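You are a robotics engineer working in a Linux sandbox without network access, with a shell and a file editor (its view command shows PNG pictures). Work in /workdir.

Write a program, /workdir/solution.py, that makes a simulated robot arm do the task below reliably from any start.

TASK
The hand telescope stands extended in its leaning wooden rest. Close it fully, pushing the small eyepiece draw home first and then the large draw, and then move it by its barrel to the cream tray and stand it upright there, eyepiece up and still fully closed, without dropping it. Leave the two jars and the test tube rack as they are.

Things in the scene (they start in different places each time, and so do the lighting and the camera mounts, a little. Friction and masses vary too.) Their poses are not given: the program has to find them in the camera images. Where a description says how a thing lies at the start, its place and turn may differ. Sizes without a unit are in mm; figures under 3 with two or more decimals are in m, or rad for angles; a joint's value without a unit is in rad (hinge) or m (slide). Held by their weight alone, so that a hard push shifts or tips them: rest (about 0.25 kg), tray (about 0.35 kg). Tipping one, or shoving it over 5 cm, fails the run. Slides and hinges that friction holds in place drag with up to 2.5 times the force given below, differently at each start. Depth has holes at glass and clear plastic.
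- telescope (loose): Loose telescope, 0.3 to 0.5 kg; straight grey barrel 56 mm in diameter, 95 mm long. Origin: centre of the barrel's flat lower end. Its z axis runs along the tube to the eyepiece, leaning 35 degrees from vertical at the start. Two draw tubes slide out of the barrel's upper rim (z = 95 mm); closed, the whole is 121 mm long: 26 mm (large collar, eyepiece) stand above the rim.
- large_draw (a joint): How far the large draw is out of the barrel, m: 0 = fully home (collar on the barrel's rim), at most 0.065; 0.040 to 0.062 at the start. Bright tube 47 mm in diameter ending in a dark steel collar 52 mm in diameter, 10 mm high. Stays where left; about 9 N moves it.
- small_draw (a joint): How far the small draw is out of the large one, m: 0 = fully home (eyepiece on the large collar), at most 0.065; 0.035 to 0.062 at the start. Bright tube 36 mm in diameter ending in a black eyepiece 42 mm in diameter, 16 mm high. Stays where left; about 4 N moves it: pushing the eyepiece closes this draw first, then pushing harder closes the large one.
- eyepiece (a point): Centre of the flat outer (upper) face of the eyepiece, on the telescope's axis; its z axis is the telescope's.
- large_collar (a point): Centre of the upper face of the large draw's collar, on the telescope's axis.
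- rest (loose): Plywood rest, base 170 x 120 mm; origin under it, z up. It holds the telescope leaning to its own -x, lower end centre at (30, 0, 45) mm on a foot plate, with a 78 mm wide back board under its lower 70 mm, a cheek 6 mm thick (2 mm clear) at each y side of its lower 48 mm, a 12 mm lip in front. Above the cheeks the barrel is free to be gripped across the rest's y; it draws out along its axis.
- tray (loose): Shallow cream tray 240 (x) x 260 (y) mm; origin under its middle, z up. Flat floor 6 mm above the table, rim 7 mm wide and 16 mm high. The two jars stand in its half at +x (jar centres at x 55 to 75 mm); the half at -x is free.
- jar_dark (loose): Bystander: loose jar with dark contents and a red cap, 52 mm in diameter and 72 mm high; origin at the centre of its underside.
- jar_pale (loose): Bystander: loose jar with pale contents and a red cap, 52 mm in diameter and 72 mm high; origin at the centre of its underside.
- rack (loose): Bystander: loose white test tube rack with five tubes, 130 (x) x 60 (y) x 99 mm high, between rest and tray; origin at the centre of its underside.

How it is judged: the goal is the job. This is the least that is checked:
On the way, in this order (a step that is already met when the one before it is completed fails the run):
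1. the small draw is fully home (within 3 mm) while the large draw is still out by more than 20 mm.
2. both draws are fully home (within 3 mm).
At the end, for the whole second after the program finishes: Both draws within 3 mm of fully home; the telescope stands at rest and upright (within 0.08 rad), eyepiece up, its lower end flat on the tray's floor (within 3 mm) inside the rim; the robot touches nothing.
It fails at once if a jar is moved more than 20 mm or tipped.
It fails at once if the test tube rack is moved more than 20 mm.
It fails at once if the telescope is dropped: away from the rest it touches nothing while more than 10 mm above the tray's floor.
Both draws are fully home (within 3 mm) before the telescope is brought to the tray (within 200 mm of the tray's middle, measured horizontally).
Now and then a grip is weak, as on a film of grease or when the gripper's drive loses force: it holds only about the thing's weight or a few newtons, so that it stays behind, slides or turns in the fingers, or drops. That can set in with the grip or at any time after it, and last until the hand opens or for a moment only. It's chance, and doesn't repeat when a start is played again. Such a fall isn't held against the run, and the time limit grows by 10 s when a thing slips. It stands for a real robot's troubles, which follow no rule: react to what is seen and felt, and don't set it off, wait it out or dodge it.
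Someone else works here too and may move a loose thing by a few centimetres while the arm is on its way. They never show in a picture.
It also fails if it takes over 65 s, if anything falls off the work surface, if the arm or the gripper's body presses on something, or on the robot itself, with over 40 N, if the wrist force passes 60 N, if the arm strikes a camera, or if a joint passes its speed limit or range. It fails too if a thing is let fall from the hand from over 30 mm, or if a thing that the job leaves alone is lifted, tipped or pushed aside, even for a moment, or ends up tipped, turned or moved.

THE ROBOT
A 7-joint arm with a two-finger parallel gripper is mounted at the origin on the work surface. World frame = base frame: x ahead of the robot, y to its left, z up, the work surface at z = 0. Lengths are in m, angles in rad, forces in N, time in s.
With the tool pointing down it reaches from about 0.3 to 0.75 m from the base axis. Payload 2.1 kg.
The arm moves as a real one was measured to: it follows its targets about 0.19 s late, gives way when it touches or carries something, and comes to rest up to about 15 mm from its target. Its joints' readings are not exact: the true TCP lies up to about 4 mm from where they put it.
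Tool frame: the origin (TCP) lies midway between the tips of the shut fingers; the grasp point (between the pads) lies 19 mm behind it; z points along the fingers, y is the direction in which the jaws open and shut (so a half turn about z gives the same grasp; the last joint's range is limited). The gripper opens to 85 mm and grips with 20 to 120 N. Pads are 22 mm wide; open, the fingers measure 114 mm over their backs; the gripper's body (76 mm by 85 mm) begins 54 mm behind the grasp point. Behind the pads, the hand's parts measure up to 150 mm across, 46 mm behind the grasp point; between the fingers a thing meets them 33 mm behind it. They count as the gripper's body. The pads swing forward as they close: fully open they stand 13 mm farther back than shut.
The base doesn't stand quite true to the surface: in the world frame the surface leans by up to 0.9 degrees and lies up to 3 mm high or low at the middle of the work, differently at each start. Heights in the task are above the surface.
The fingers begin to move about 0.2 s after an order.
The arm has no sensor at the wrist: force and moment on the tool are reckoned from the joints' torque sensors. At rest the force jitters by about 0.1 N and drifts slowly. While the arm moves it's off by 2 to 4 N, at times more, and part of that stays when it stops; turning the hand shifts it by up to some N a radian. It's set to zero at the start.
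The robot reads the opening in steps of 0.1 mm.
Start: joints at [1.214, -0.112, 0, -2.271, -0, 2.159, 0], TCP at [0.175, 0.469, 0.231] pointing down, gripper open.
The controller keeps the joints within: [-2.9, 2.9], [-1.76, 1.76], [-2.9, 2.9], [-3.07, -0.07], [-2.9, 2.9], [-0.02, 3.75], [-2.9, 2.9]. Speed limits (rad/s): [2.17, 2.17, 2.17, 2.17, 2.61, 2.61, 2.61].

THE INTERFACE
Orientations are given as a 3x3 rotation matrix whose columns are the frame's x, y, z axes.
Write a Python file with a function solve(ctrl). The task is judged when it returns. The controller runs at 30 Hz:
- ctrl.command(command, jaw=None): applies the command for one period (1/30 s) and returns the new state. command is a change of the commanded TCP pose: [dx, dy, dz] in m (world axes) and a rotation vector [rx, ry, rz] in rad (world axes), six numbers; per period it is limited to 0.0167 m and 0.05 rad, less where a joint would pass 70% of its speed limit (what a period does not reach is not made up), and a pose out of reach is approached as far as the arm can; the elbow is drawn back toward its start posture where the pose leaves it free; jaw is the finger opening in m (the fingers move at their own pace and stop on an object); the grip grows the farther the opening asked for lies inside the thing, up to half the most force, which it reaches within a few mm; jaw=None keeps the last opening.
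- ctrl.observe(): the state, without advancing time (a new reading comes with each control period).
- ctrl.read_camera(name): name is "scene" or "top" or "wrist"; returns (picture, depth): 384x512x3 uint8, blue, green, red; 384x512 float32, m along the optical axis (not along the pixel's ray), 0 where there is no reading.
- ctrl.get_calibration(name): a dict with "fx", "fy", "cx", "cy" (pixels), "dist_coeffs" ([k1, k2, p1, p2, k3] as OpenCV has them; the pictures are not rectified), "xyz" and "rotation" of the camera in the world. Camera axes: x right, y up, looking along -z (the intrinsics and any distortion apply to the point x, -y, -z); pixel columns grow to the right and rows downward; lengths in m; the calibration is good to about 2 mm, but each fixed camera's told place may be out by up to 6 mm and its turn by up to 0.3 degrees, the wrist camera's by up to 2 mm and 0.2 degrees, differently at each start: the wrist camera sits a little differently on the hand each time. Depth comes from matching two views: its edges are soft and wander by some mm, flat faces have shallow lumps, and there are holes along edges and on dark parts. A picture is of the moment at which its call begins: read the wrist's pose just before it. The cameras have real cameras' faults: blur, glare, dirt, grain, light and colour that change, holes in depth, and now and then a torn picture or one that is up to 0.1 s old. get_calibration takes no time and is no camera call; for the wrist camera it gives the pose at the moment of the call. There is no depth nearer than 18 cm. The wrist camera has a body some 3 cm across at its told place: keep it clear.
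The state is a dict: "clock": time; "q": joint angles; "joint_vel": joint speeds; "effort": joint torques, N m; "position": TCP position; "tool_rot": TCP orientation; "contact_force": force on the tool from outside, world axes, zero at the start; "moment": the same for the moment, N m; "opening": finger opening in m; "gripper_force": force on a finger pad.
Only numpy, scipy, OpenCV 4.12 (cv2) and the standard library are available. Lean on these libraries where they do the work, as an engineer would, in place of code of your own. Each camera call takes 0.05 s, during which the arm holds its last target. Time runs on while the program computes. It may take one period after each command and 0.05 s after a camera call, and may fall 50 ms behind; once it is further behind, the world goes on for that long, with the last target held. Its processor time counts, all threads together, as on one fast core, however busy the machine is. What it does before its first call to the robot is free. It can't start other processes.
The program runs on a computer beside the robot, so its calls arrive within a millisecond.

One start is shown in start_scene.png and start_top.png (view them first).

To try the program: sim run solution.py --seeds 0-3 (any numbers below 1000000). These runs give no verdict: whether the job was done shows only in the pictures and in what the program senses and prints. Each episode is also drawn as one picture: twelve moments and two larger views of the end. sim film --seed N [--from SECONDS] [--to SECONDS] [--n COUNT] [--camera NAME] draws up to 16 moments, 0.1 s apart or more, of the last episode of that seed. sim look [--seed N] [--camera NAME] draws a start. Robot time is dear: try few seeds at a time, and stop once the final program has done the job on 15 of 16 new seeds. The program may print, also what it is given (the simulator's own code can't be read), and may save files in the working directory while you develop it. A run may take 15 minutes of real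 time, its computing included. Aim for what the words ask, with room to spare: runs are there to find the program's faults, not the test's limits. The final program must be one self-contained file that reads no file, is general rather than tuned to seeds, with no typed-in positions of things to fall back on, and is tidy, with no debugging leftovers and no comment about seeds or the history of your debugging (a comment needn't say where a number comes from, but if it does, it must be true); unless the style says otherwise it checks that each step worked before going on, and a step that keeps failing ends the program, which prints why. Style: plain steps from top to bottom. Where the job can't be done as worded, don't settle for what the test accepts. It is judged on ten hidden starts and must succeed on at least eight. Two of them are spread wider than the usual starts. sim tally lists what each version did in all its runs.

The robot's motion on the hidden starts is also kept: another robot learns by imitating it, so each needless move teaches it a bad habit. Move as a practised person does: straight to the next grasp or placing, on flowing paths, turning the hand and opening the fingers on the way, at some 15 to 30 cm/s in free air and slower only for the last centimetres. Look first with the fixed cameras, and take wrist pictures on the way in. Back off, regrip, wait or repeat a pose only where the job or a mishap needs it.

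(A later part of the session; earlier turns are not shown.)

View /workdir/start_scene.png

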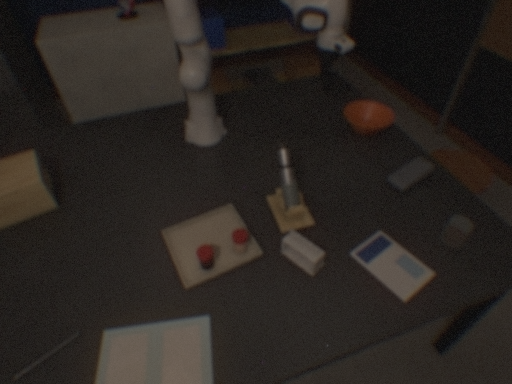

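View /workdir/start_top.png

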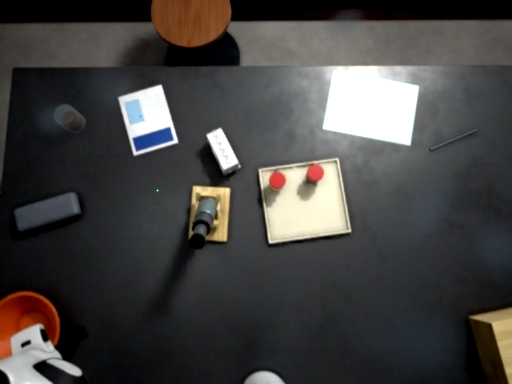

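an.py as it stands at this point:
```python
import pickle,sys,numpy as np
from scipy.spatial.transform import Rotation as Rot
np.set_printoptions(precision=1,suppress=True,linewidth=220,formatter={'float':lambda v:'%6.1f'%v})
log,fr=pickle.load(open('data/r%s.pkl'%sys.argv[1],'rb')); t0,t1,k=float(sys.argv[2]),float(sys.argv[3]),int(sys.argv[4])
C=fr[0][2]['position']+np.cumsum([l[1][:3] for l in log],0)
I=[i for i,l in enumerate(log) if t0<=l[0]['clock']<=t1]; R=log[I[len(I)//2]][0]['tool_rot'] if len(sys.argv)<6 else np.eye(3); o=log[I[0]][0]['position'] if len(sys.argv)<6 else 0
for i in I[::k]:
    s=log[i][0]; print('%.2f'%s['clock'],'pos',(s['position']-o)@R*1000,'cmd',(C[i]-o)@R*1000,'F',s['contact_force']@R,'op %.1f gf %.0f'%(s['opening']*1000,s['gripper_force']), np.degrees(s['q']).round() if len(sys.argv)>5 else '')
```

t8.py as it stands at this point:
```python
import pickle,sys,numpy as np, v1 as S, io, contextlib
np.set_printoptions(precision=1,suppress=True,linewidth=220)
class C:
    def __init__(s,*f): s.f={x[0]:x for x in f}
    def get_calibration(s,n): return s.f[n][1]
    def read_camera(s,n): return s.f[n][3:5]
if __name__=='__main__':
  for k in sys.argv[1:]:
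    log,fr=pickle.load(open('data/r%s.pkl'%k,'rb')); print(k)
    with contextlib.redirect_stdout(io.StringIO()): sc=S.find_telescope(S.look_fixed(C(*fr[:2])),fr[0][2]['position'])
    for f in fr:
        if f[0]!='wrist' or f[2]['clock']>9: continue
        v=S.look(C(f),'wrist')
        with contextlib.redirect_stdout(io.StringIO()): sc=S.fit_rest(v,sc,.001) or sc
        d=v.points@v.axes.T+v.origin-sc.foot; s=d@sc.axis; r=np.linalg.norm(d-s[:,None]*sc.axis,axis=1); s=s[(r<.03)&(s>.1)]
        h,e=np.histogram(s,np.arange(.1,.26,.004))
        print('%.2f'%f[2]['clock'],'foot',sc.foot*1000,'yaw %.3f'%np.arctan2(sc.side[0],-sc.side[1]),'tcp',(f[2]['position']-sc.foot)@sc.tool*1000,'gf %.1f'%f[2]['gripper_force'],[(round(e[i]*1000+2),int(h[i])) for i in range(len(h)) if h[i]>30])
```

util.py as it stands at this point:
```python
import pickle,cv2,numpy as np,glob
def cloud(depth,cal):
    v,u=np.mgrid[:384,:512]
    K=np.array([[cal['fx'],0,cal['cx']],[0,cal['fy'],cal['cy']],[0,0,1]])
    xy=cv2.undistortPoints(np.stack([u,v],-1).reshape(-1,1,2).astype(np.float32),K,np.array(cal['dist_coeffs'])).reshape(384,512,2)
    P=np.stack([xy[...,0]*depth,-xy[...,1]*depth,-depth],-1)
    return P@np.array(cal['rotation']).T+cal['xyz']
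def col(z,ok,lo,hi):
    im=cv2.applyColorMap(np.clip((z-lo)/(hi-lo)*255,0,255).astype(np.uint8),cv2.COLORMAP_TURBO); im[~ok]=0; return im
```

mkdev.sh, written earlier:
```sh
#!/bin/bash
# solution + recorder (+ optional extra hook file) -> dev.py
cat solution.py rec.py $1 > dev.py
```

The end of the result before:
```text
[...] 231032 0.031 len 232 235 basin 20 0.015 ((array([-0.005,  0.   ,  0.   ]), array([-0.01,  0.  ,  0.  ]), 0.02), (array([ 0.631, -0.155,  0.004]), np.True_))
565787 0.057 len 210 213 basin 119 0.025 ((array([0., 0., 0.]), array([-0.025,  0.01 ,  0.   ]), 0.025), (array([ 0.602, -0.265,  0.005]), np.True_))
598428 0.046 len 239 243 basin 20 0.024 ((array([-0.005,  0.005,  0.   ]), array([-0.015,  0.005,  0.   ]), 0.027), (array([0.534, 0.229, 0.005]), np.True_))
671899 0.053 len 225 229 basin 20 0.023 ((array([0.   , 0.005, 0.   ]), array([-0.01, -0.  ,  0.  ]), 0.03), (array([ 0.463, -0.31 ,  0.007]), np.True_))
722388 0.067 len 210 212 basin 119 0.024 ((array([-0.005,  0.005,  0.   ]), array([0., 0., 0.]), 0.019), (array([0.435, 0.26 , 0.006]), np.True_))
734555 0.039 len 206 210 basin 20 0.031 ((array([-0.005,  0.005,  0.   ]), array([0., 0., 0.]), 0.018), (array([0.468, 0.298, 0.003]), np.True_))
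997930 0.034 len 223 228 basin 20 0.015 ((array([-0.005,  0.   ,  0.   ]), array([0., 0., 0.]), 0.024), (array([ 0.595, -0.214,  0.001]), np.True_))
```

```bash
cd /workdir; mkdir -p old; mv data/r*.pkl old/; ./mkdev.sh; sim run dev.py --seeds 3,5,8,9 | grep -v picture
```

```text
seed 3: ran (13.28 s)
  peaks (forces smoothed over 0.04 s; joint_speed as a share of its limit): {'wrist_N': 20.28, 'joint_speed': 0.45}
  printed:
      0.00 survey -> foot [ 486. -188.   45.] axis [-0.53 -0.23  0.82] yaw 0.412 len 210.4 | [487.5 252.5   6. ] -0.14 | (2228, 3)  tcp [174. 468. 229.] op 85.4 gf 0.0
      4.07 reach_eyepiece -> foot [ 487.3 -188.6   37.7] axis [-0.54 -0.23  0.81] yaw 0.415 len 212.6  tcp [ 360. -244.  222.] op 0.0 gf 0.0
      5.43 large_draw_is_in -> False  tcp [ 399. -224.  157.] op -0.0 gf 5.8
      6.05 push_home -> True  tcp [ 416. -217.  135.] op -0.0 gf 8.0
      6.18 close_draws -> foot [ 488.6 -187.4   40.2] axis [-0.54 -0.24  0.81] yaw 0.419 len 121.0  tcp [ 415. -218.  136.] op 0.0 gf 0.0
      7.73 grip_barrel -> True  tcp [ 453. -206.   84.] op 54.8 gf 64.6
      8.17 lift -> True  tcp [ 444. -217.   92.] op 54.8 gf 64.8
      8.33 way_round -> []  tcp [ 428. -228.  117.] op 54.8 gf 64.8
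      9.57 free_spot -> [0.434 0.234 0.006]  tcp [412.  18. 189.] op 54.8 gf 64.7
    The telescope has turned in the fingers.
      10.05 free_spot -> [0.434 0.234 0.006]  tcp [432. 139. 186.] op 54.8 gf 64.7
    Stopped: the telescope did not touch down where it should
    key 722388
seed 5: ran (9.85 s)
  peaks (forces smoothed over 0.04 s; joint_speed as a share of its limit): {'wrist_N': 1.63, 'joint_speed': 0.31}
  printed:
      0.00 survey -> foot [ 501.6 -306.4   45. ] axis [-0.45  0.36  0.82] yaw -0.673 len 215.8 | [482.5 147.5   6. ] -0.21 | (2305, 3)  tcp [174. 468. 229.] op 85.4 gf 0.0
    Stopped: the wrist camera does not confirm where the eyepiece is
    key 022763
seed 8: ran (13.1 s)
  peaks (forces smoothed over 0.04 s; joint_speed as a share of its limit): {'wrist_N': 17.62, 'joint_speed': 0.42}
  printed:
      0.00 survey -> foot [580.5 294.8  45. ] axis [-0.55 -0.17  0.82] yaw 0.299 len 210.2 | [ 637.5 -312.5    6. ] -0.07 | (2697, 3)  tcp [174. 468. 229.] op 85.4 gf 0.0
      2.45 reach_eyepiece -> foot [581.9 295.8  46.7] axis [-0.55 -0.17  0.82] yaw 0.294 len 212.9  tcp [452. 254. 229.] op 0.0 gf 0.0
      3.85 large_draw_is_in -> False  tcp [490. 266. 165.] op -0.0 gf 5.8
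      4.60 push_home -> True  tcp [509. 273. 140.] op -0.0 gf 6.8
      4.73 close_draws -> foot [586.  298.7  45.9] axis [-0.55 -0.17  0.82] yaw 0.290 len 121.0  tcp [510. 273. 141.] op 0.0 gf 0.0
      6.32 grip_barrel -> True  tcp [552. 290.  92.] op 54.8 gf 64.5
      6.75 lift -> True  tcp [546. 288. 102.] op 54.8 gf 64.9
      6.85 way_round -> [array([ 0.53 , -0.005,  0.19 ])]  tcp [538. 286. 116.] op 54.8 gf 64.9
      8.52 free_spot -> [ 0.589 -0.284  0.006]  tcp [552. -75. 187.] op 54.8 gf 64.8
      8.97 free_spot -> [ 0.589 -0.284  0.006]  tcp [ 568. -189.  192.] op 54.8 gf 64.8
      10.57 lower_until_touch -> None  tcp [ 589. -285.   65.] op 54.8 gf 65.2
      10.57 carry -> [ 637.5 -307.5    6. ] -0.07  tcp [ 589. -285.   65.] op 54.8 gf 65.2
      11.70 find_closed -> foot [ 596.6 -279.1    5.1] axis [0. 0. 1.] yaw 3.142 len 121.0  tcp [ 592. -284.  164.] op 84.9 gf 0.0
      11.70 find_again -> foot [ 596.6 -279.1    5.1] axis [0. 0. 1.] yaw 3.142 len 121.0  tcp [ 592. -284.  164.] op 84.9 gf 0.0
    The telescope stands closed on the tray.
    key 207472
seed 9: ran (13.72 s)
  peaks (forces smoothed over 0.04 s; joint_speed as a share of its limit): {'wrist_N': 20.49, 'joint_speed': 0.46}
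  printed:
      0.00 survey -> foot [ 643.4 -110.5   45. ] axis [-0.57 -0.05  0.82] yaw 0.082 len 238.8 | [582.5 252.5   6. ] 0.14 | (1714, 3)  tcp [174. 468. 230.] op 85.4 gf 0.0
      3.37 reach_eyepiece -> foot [ 644.7 -113.6   46.7] axis [-0.56 -0.06  0.82] yaw 0.111 len 243.6  tcp [ 495. -130.  259.] op 0.0 gf 0.0
      5.20 large_draw_is_in -> False  tcp [ 550. -121.  167.] op -0.0 gf 5.8
      5.95 push_home -> True  tcp [ 568. -120.  141.] op -0.0 gf 8.5
      6.08 close_draws -> foot [ 645.8 -113.    46.4] axis [-0.56 -0.05  0.82] yaw 0.090 len 121.0  tcp [ 569. -122.  142.] op 0.0 gf 0.0
      7.63 grip_barrel -> True  tcp [ 611. -117.   92.] op 54.7 gf 64.5
      8.07 lift -> True  tcp [ 604. -120.  101.] op 54.7 gf 64.7
      8.17 way_round -> [array([0.472, 0.044, 0.19 ])]  tcp [ 597. -121.  115.] op 54.7 gf 64.7
      9.13 free_spot -> [0.535 0.219 0.006]  tcp [489.  18. 194.] op 54.7 gf 64.7
      9.58 free_spot -> [0.533 0.217 0.006]  tcp [515. 123. 186.] op 54.7 gf 64.7
      11.18 lower_until_touch -> None  tcp [531. 216.  63.] op 54.7 gf 65.7
      11.18 carry -> [572.5 257.5   6. ] 0.14  tcp [531. 216.  63.] op 54.7 gf 65.7
      12.32 find_closed -> foot [530.1 222.5   5.1] axis [0. 0. 1.] yaw 3.142 len 121.0  tcp [533. 217. 162.] op 84.9 gf 0.0
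      12.32 find_again -> foot [530.1 222.5   5.1] axis [0. 0. 1.] yaw 3.142 len 121.0  tcp [533. 217. 162.] op 84.9 gf 0.0
    The telescope stands closed on the tray.
    key 598428
4 run
```

```bash
cd /workdir; python3 an.py 722388 7.6 13 3 w | cut -c1-110; python3 an.py 022763 2 6 5 w | cut -c1-180;  cat > t15.py <<'E'
import pickle,sys,numpy as np, solution as S, cv2
from t8 import C
from util import col
np.set_printoptions(precision=1,suppress=True,linewidth=220)
ims=[]
for k in sys.argv[1:]:
    log,fr=pickle.load(open('data/r%s.pkl'%k,'rb')); print(k)
    sc=S.find_telescope(S.look_fixed(C(*fr[:2])),fr[0][2]['position']); W=[f for f in fr if f[0]=='wrist'][:10]
    for f in W:
        v=S.look(C(f),'wrist'); r=S.fit_rest(v,sc,True); print('%.2f'%f[2]['clock'],r and (r.foot*1e3,round(np.arctan2(r.side[0],-r.side[1]),3),round(r.length*1e3),(f[2]['position']-S.touch_point(r,sc.length))@r.tool*1e3))
    ims.append(np.hstack([f[3][80:300,170:400] for f in W[:7]])); ims.append(np.hstack([col(f[4],f[4]>0,.15,.5)[80:300,170:400] for f in W[:7]]))
cv2.imwrite('w.png',np.vstack(ims))
E
python3 t15.py 022763 722388 207472
```

View /workdir/w.png

```text
7.60 pos [ 452.2 -205.5   82.5] cmd [ 458.0 -212.9   92.5] F [  -0.1   -3.1   -1.7] op 68.1 gf 0 [  -5.0    5.
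7.70 pos [ 452.8 -206.0   83.2] cmd [ 457.8 -212.4   93.8] F [   2.6   -2.4   -4.7] op 54.8 gf 65 [  -6.0    5
7.80 pos [ 452.9 -206.1   83.2] cmd [ 456.1 -212.8   96.6] F [  -1.5   -1.6   -2.2] op 54.8 gf 65 [  -7.0    5
7.90 pos [ 452.9 -206.2   83.3] cmd [ 450.0 -215.2  106.2] F [   0.0   -1.2   -3.4] op 54.8 gf 65 [  -7.0    5
8.00 pos [ 452.5 -207.0   83.6] cmd [ 440.1 -219.4  121.3] F [   1.0   -0.3   -7.6] op 54.8 gf 65 [  -8.0    5
8.10 pos [ 448.5 -211.5   86.6] cmd [ 429.2 -224.0  138.3] F [   1.4   -0.9   -8.5] op 54.8 gf 65 [  -9.0    5
8.20 pos [ 441.2 -219.4   95.7] cmd [ 418.1 -227.5  157.3] F [   1.0   -2.6   -9.4] op 54.8 gf 65 [ -10.0    3
8.30 pos [ 431.8 -226.3  111.0] cmd [ 411.2 -225.1  178.6] F [   0.6   -2.6   -7.5] op 54.8 gf 65 [ -12.0   -1
8.40 pos [ 422.2 -230.6  131.4] cmd [ 408.2 -216.9  197.6] F [   0.3   -6.0   -8.1] op 54.8 gf 65 [ -15.0   -5
8.50 pos [ 415.7 -229.7  155.0] cmd [ 406.4 -202.9  209.2] F [  -1.3   -4.0   -8.3] op 54.8 gf 65 [ -17.0   -9
8.60 pos [ 412.0 -220.6  176.7] cmd [ 406.1 -182.6  213.7] F [   0.1   -4.0   -6.7] op 54.8 gf 65 [ -19.0  -13
8.70 pos [ 410.8 -202.9  192.2] cmd [ 406.9 -156.7  213.2] F [  -0.5   -4.3   -4.5] op 54.8 gf 65 [ -20.0  -17
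8.80 pos [ 411.5 -177.6  199.2] cmd [ 407.9 -129.8  210.6] F [  -0.7   -4.2   -4.6] op 54.8 gf 65 [ -20.0  -19
8.90 pos [ 412.2 -147.9  199.2] cmd [ 409.0 -104.2  207.3] F [  -0.6   -2.2   -5.9] op 54.8 gf 65 [ -20.0  -20
9.00 pos [ 411.8 -119.1  195.3] cmd [ 410.2  -79.5  204.4] F [   2.0   -3.3   -6.6] op 54.8 gf 65 [ -20.0  -20
9.10 pos [ 409.7  -92.4  190.6] cmd [ 411.9  -55.3  202.7] F [   1.2   -3.1   -6.4] op 54.8 gf 65 [ -20.0  -20
9.20 pos [ 406.4  -67.5  187.2] cmd [ 414.5  -31.2  202.1] F [  -1.4   -2.9   -6.9] op 54.8 gf 65 [ -19.0  -20
9.30 pos [ 404.9  -44.1  186.2] cmd [ 418.1   -6.7  202.2] F [  -0.9   -1.2   -6.8] op 54.8 gf 65 [ -18.0  -20
9.40 pos [ 406.0  -21.1  186.8] cmd [ 422.0   18.5  202.5] F [   0.6   -4.0   -7.5] op 54.8 gf 65 [ -16.0  -18
9.50 pos [ 408.9    2.3  188.2] cmd [ 425.8   44.4  202.7] F [   1.3   -4.1   -5.1] op 54.8 gf 65 [ -15.0  -17
9.65 pos [ 414.8   39.3  189.8] cmd [ 430.1   78.5  202.5] F [   0.3   -3.2   -7.9] op 54.8 gf 65 [ -12.0  -13
9.75 pos [ 419.5   62.9  189.6] cmd [ 433.6  109.2  202.2] F [   0.5   -4.7   -7.0] op 54.8 gf 65 [ -11.0  -11
9.85 pos [ 425.1   88.5  188.4] cmd [ 435.5  135.2  202.2] F [  -0.2   -3.1   -7.9] op 54.8 gf 65 [  -9.0   -8
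9.95 pos [ 428.7  114.4  187.1] cmd [ 436.7  162.5  202.7] F [   2.0   -2.2   -5.2] op 54.8 gf 65 [  -7.0   -6
10.05 pos [ 431.7  139.4  186.4] cmd [ 437.6  189.9  203.4] F [   0.2   -3.0   -8.8] op 54.8 gf 65 [  -5.0   -
10.25 pos [ 433.0  187.9  188.9] cmd [ 438.0  228.4  201.9] F [  -0.2   -3.7   -7.5] op 54.8 gf 65 [  -1.0   -
10.35 pos [ 432.3  207.5  190.0] cmd [ 438.2  239.5  193.4] F [  -0.2   -3.7   -7.3] op 54.8 gf 65 [   1.0   -
10.45 pos [ 431.1  225.5  188.2] cmd [ 438.5  244.6  180.5] F [  -2.2   -1.6   -4.9] op 54.8 gf 65 [   2.0   -
10.55 pos [ 430.3  239.1  182.1] cmd [ 438.9  243.4  163.7] F [   0.7   -0.9   -6.1] op 54.8 gf 65 [   4.0   -
10.65 pos [ 430.3  246.4  170.2] cmd [ 439.6  241.1  149.2] F [   0.0   -0.8   -7.4] op 54.8 gf 65 [   4.0   -
10.75 pos [ 430.8  246.3  153.8] cmd [ 440.3  238.2  137.9] F [   1.6   -2.4   -6.7] op 54.8 gf 65 [   5.0   -
10.85 pos [ 431.7  242.1  137.3] cmd [ 440.8  235.6  129.9] F [  -0.0   -1.0   -5.3] op 54.8 gf 65 [   5.0    
10.95 pos [ 432.7  237.4  123.7] cmd [ 441.0  234.1  125.1] F [  -0.1   -1.5   -8.5] op 54.8 gf 65 [   6.0    
11.05 pos [ 433.7  234.3  114.5] cmd [ 441.1  233.6  121.6] F [  -0.0   -3.1   -6.9] op 54.8 gf 65 [   6.0    
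11.15 pos [ 434.3  233.1  109.4] cmd [ 441.1  233.4  117.6] F [   1.1   -3.6   -6.7] op 54.8 gf 65 [   7.0    
11.25 pos [ 434.5  233.3  106.6] cmd [ 441.1  233.3  113.6] F [  -0.2   -2.4   -6.8] op 54.8 gf 65 [   8.0    
11.35 pos [ 434.4  233.9  104.3] cmd [ 441.1  233.2  109.6] F [  -0.1   -1.9   -7.5] op 54.8 gf 65 [   8.0    
11.45 pos [ 434.2  234.2  101.4] cmd [ 441.0  233.1  105.6] F [  -0.6   -1.2   -7.3] op 54.8 gf 65 [   9.0    
11.55 pos [ 434.0  234.2   97.9] cmd [ 441.0  233.1  101.6] F [  -0.2   -2.4   -6.8] op 54.8 gf 65 [  10.0    
11.65 pos [ 433.9  233.9   93.8] cmd [ 441.0  233.1   97.6] F [  -0.2   -1.3   -6.1] op 54.8 gf 65 [  11.0    
11.75 pos [ 434.0  233.6   89.6] cmd [ 441.0  233.1   93.6] F [  -0.3   -2.4   -7.2] op 54.8 gf 65 [  11.0    
11.85 pos [ 434.1  233.5   85.5] cmd [ 441.0  233.1   89.6] F [  -0.1   -2.5   -7.0] op 54.8 gf 65 [  12.0    
11.95 pos [ 434.1  233.4   81.4] cmd [ 441.0  233.1   85.6] F [   1.8   -1.1   -7.0] op 54.8 gf 65 [  12.0    
2.00 pos [ 380.0   36.6  286.0] cmd [ 384.7  -20.0  295.0] F [   3.4   -1.3    0.1] op 0.0 gf 0 [  21.0  -43.0   -8.0 -157.0  -21.0  125.0   47.0]
2.17 pos [ 384.8  -12.5  291.8] cmd [ 385.9  -69.6  300.6] F [   4.0   -0.9    0.9] op 0.0 gf 0 [  15.0  -44.0  -10.0 -157.0  -23.0  126.0   47.0]
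2.33 pos [ 385.6  -61.0  296.3] cmd [ 383.8 -119.5  306.1] F [   5.1   -2.1    0.7] op 0.0 gf 0 [  10.0  -45.0  -13.0 -157.0  -24.0  127.0   46.0]
2.50 pos [ 382.1 -109.5  299.1] cmd [ 379.1 -168.1  312.3] F [   4.5   -0.9    2.8] op 0.0 gf 0 [   5.0  -45.0  -16.0 -157.0  -25.0  128.0   42.0]
2.67 pos [ 375.5 -156.3  305.7] cmd [ 375.4 -203.4  315.8] F [   6.1   -3.4    0.3] op 0.0 gf 0 [   0.0  -45.0  -19.0 -156.0  -26.0  129.0   37.0]
2.88 pos [ 369.3 -200.7  312.1] cmd [ 381.1 -223.2  297.6] F [   2.7   -2.8    0.8] op 0.0 gf 0 [  -4.0  -44.0  -22.0 -154.0  -26.0  131.0   31.0]
3.10 pos [ 377.2 -216.9  297.3] cmd [ 392.3 -227.0  266.8] F [   2.0   -1.2    1.7] op 0.0 gf 0 [  -5.0  -40.0  -23.0 -154.0  -26.0  135.0   30.0]
3.32 pos [ 389.8 -220.7  266.5] cmd [ 396.8 -228.7  247.9] F [   2.8   -3.0    1.3] op 0.0 gf 0 [  -6.0  -34.0  -23.0 -155.0  -26.0  141.0   30.0]
3.53 pos [ 395.3 -225.4  243.8] cmd [ 400.1 -230.8  231.4] F [   2.9   -2.3   -0.0] op 0.0 gf 0 [  -7.0  -30.0  -23.0 -155.0  -26.0  145.0   29.0]
3.75 pos [ 397.4 -228.7  229.4] cmd [ 400.7 -230.1  226.9] F [   2.3   -4.0    0.7] op 0.0 gf 0 [  -8.0  -27.0  -22.0 -156.0  -25.0  148.0   29.0]
3.97 pos [ 398.1 -228.2  224.9] cmd [ 399.7 -227.9  231.2] F [   1.9   -4.0    3.2] op 0.0 gf 0 [  -9.0  -26.0  -21.0 -156.0  -24.0  148.0   28.0]
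4.18 pos [ 398.9 -226.7  226.4] cmd [ 398.7 -226.6  234.2] F [   2.8   -4.2    1.5] op 0.0 gf 0 [ -10.0  -26.0  -20.0 -156.0  -23.0  149.0   27.0]
4.40 pos [ 399.3 -226.4  228.6] cmd [ 397.3 -225.8  236.7] F [   3.5   -4.3    2.2] op 0.0 gf 0 [ -11.0  -26.0  -18.0 -156.0  -22.0  149.0   26.0]
4.62 pos [ 399.6 -226.5  231.8] cmd [ 395.5 -224.9  238.4] F [   4.5   -4.1    2.1] op 0.0 gf 0 [ -13.0  -27.0  -17.0 -156.0  -21.0  149.0   26.0]
4.83 pos [ 398.7 -225.8  233.7] cmd [ 393.8 -223.9  238.9] F [   5.2   -4.1    0.9] op 0.0 gf 0 [ -14.0  -27.0  -16.0 -156.0  -20.0  149.0   25.0]
5.05 pos [ 397.2 -224.8  234.2] cmd [ 392.8 -223.6  238.4] F [   4.5   -2.5    1.5] op 0.0 gf 0 [ -14.0  -27.0  -15.0 -156.0  -19.0  149.0   24.0]
5.27 pos [ 395.9 -224.3  233.7] cmd [ 392.8 -223.8  237.3] F [   5.0   -2.4    2.6] op 0.0 gf 0 [ -15.0  -28.0  -14.0 -157.0  -18.0  149.0   24.0]
5.48 pos [ 395.1 -224.0  233.3] cmd [ 393.3 -224.2  236.6] F [   5.7   -3.8    0.9] op 0.0 gf 0 [ -16.0  -28.0  -14.0 -157.0  -17.0  149.0   23.0]
5.70 pos [ 394.7 -223.8  233.4] cmd [ 394.0 -224.6  236.1] F [   6.5   -4.4    0.5] op 0.0 gf 0 [ -17.0  -28.0  -13.0 -157.0  -17.0  149.0   23.0]
5.92 pos [ 394.6 -223.8  233.7] cmd [ 394.9 -225.2  235.6] F [   6.1   -4.3    0.9] op 0.0 gf 0 [ -18.0  -28.0  -12.0 -157.0  -16.0  149.0   22.0]
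022763
2.80 (array([ 504.4, -310. ,   41.6]), np.float64(-0.692), 217, array([ -15.2,  -12.1, -106.8]))
3.02 (array([ 505.7, -308.9,   41.4]), np.float64(-0.664), 218, array([ -0.4,   4.4, -96.3]))
3.23 (array([ 505.2, -308.8,   41.3]), np.float64(-0.679), 217, array([  4.9,   3.2, -65.5]))
3.45 (array([ 506.3, -309.5,   34.2]), np.float64(-0.671), 217, array([  4.6,   0.8, -43.8]))
3.67 None
3.88 (array([ 502.5, -304.1,   41. ]), np.float64(-0.65), 162, array([ 6.1,  1.2, -8.1]))
4.10 (array([ 500.4, -305.3,   41.1]), np.float64(-0.677), 161, array([ 6.8,  0.6, -8.7]))
4.32 (array([ 502.4, -303. ,   41. ]), np.float64(-0.645), 162, array([  7.2,  -1.2, -10.5]))
4.53 (array([ 506.7, -298. ,   41.1]), np.float64(-0.563), 162, array([  8.3,  -5.5, -13.5]))
4.75 (array([ 505.9, -304. ,   41.3]), np.float64(-0.626), 166, array([  5.9,  -2.8, -16.9]))
722388
2.90 (array([ 485.9, -190.9,   39. ]), np.float64(0.414), 212, array([ 18.5, -19. , -99.9]))
3.12 (array([ 485.6, -191.1,   38.5]), np.float64(0.407), 212, array([  -0.2,    8. , -101.3]))
3.33 (array([ 485.5, -190.2,   38.6]), np.float64(0.417), 212, array([ -3.7,  10. , -80.4]))
3.55 (array([ 487.3, -189.4,   35.3]), np.float64(0.403), 212, array([ -2.6,   7.2, -53.5]))
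3.77 (array([ 486.4, -188.8,   37.7]), np.float64(0.415), 212, array([ -1.7,   3.1, -34.3]))
3.98 (array([ 485.5, -188.5,   39.2]), np.float64(0.423), 203, array([ -1. ,   0.6, -21.1]))
5.43 (array([ 489.4, -186.8,   36.6]), np.float64(0.403), 210, array([15.9, -0.8, 55.5]))
6.18 (array([ 488.6, -187.5,   40.2]), np.float64(0.411), 210, array([24.2, -0.9, 85.7]))
10.13 (array([ 490.9, -200.3,   44.2]), np.float64(0.407), 210, array([ 202.4, -351.8,   97.9]))
207472
1.50 (array([581.6, 295.4,  47.1]), np.float64(0.3), 212, array([-13.3, -13.5, -97.4]))
1.72 (array([582.2, 294.2,  46.8]), np.float64(0.286), 212, array([ -2.2,   9.3, -91.9]))
1.93 (array([582.1, 297.8,  42.2]), np.float64(0.299), 212, array([ -1. ,   7.4, -69.8]))
2.15 (array([580.9, 295.4,  46.7]), np.float64(0.289), 212, array([ -1.5,   3. , -38. ]))
2.37 None
3.85 (array([587.7, 299.5,  42.5]), np.float64(0.309), 210, array([ 8.8,  1.2, 52.3]))
4.73 (array([586. , 298. ,  45.9]), np.float64(0.27), 210, array([20.7,  2.7, 86.1]))
9.18 None
```

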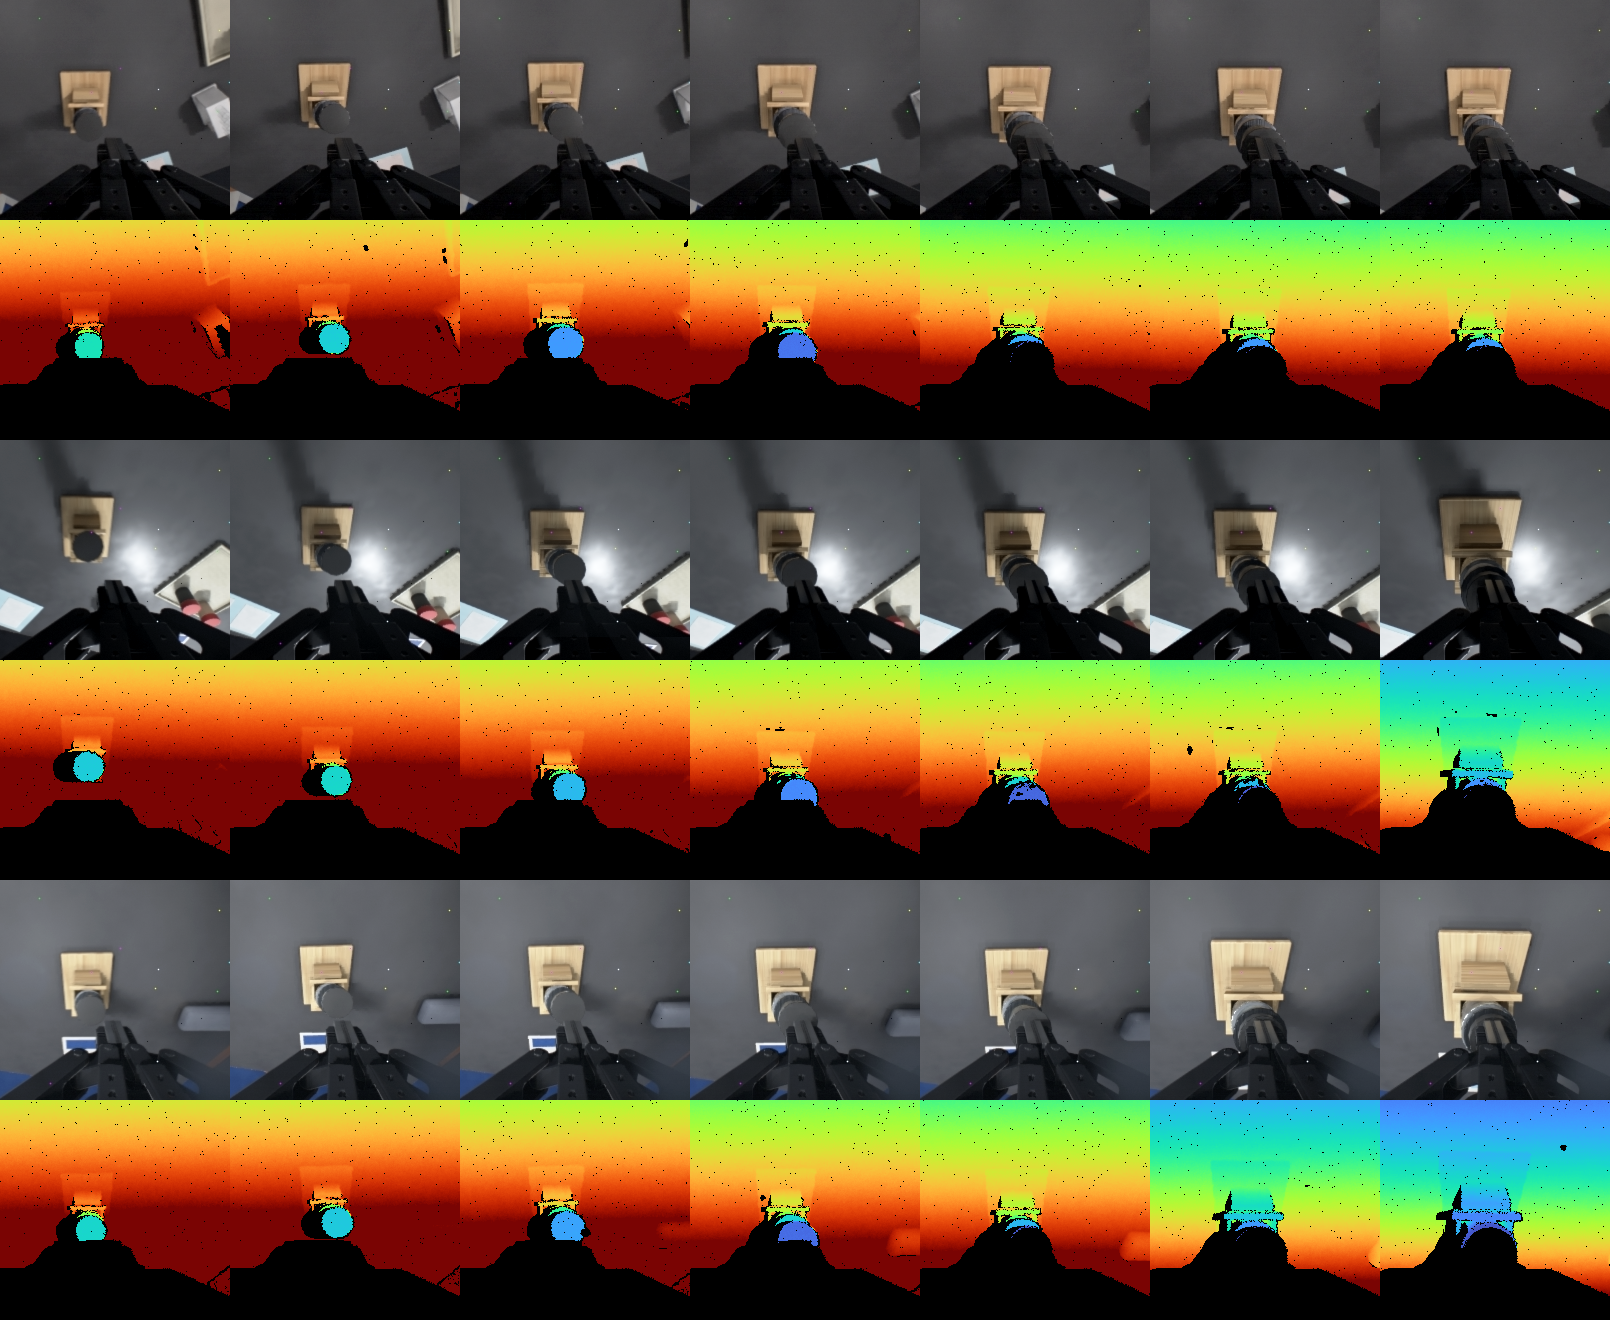

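```bash
cd /workdir; cat > t16.py <<'E'
import pickle,sys,numpy as np, solution as S, cv2
from t8 import C
from util import col
np.set_printoptions(precision=1,suppress=True,linewidth=220)
ims=[]
for k in sys.argv[1:]:
    log,fr=pickle.load(open('data/r%s.pkl'%k,'rb'))
    for f in [f for f in fr if f[0]=='scene' and f[2]['gripper_force']>30]:
        v=S.look(C(f),'scene'); st=f[2]; axis=np.array([-np.sin(.262),0,-np.cos(.262)]); foot=np.array([0,0,-.019])-.081*axis
        P=(v.between(.085,.25)-st['position'])@st['tool_rot']; s,_=S.Scope(foot,axis,None,.121).cylindrical(P); P=P[np.linalg.norm(P,axis=1)<.13]; s,_=S.Scope(foot,axis,None,.121).cylindrical(P)
        im=np.zeros((400,600,3),np.uint8)
        for p,ss in zip(P,s):
            for o,j in((150,0),(450,1)): cv2.circle(im,(int(o+p[j]*2000),int(150+p[2]*2000)),1,(255,255,255) if ss<.05 else (0,0,255),-1)
        cv2.line(im,(int(150+foot[0]*2000),int(150+foot[2]*2000)),(150,112),(0,255,0)); ims.append(im)
        sh,m,a=S.fit_closed(S.thin(P[s<.05],200),foot+.06*axis,axis,.003); print(k,sh,(m-foot-.06*axis)*1e3,np.degrees(np.arctan2(a[0],-a[2]))+15,np.degrees(a[1]))
cv2.imwrite('w.png',np.vstack([np.hstack(ims[0::2]),np.hstack(ims[1::2])]))
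E
python3 t16.py 722388 207472 598428
```

View /workdir/w.png

```text
722388 0.9046429736255243 [ 9.9 -5.6 36.8] 16.80941658957383 10.25263163891467
722388 0.923026022626035 [ 6.1 -1.8 -1.6] 3.4837087137335025 4.298259869560733
207472 0.9141931141483036 [ 6.7 -1.3 23.5] 4.331171297403417 4.724861158538061
207472 0.9245459667571116 [ 5.7 -1.2 13.1] 1.5351506597269893 5.868550867320276
598428 0.842764854629888 [-6.4 -5.2  8.3] 0.6029506278923833 -6.078943793404866
598428 0.8740002320436517 [-5.  -3.7  2. ] 7.956974335204607 0.8695599207630523
```

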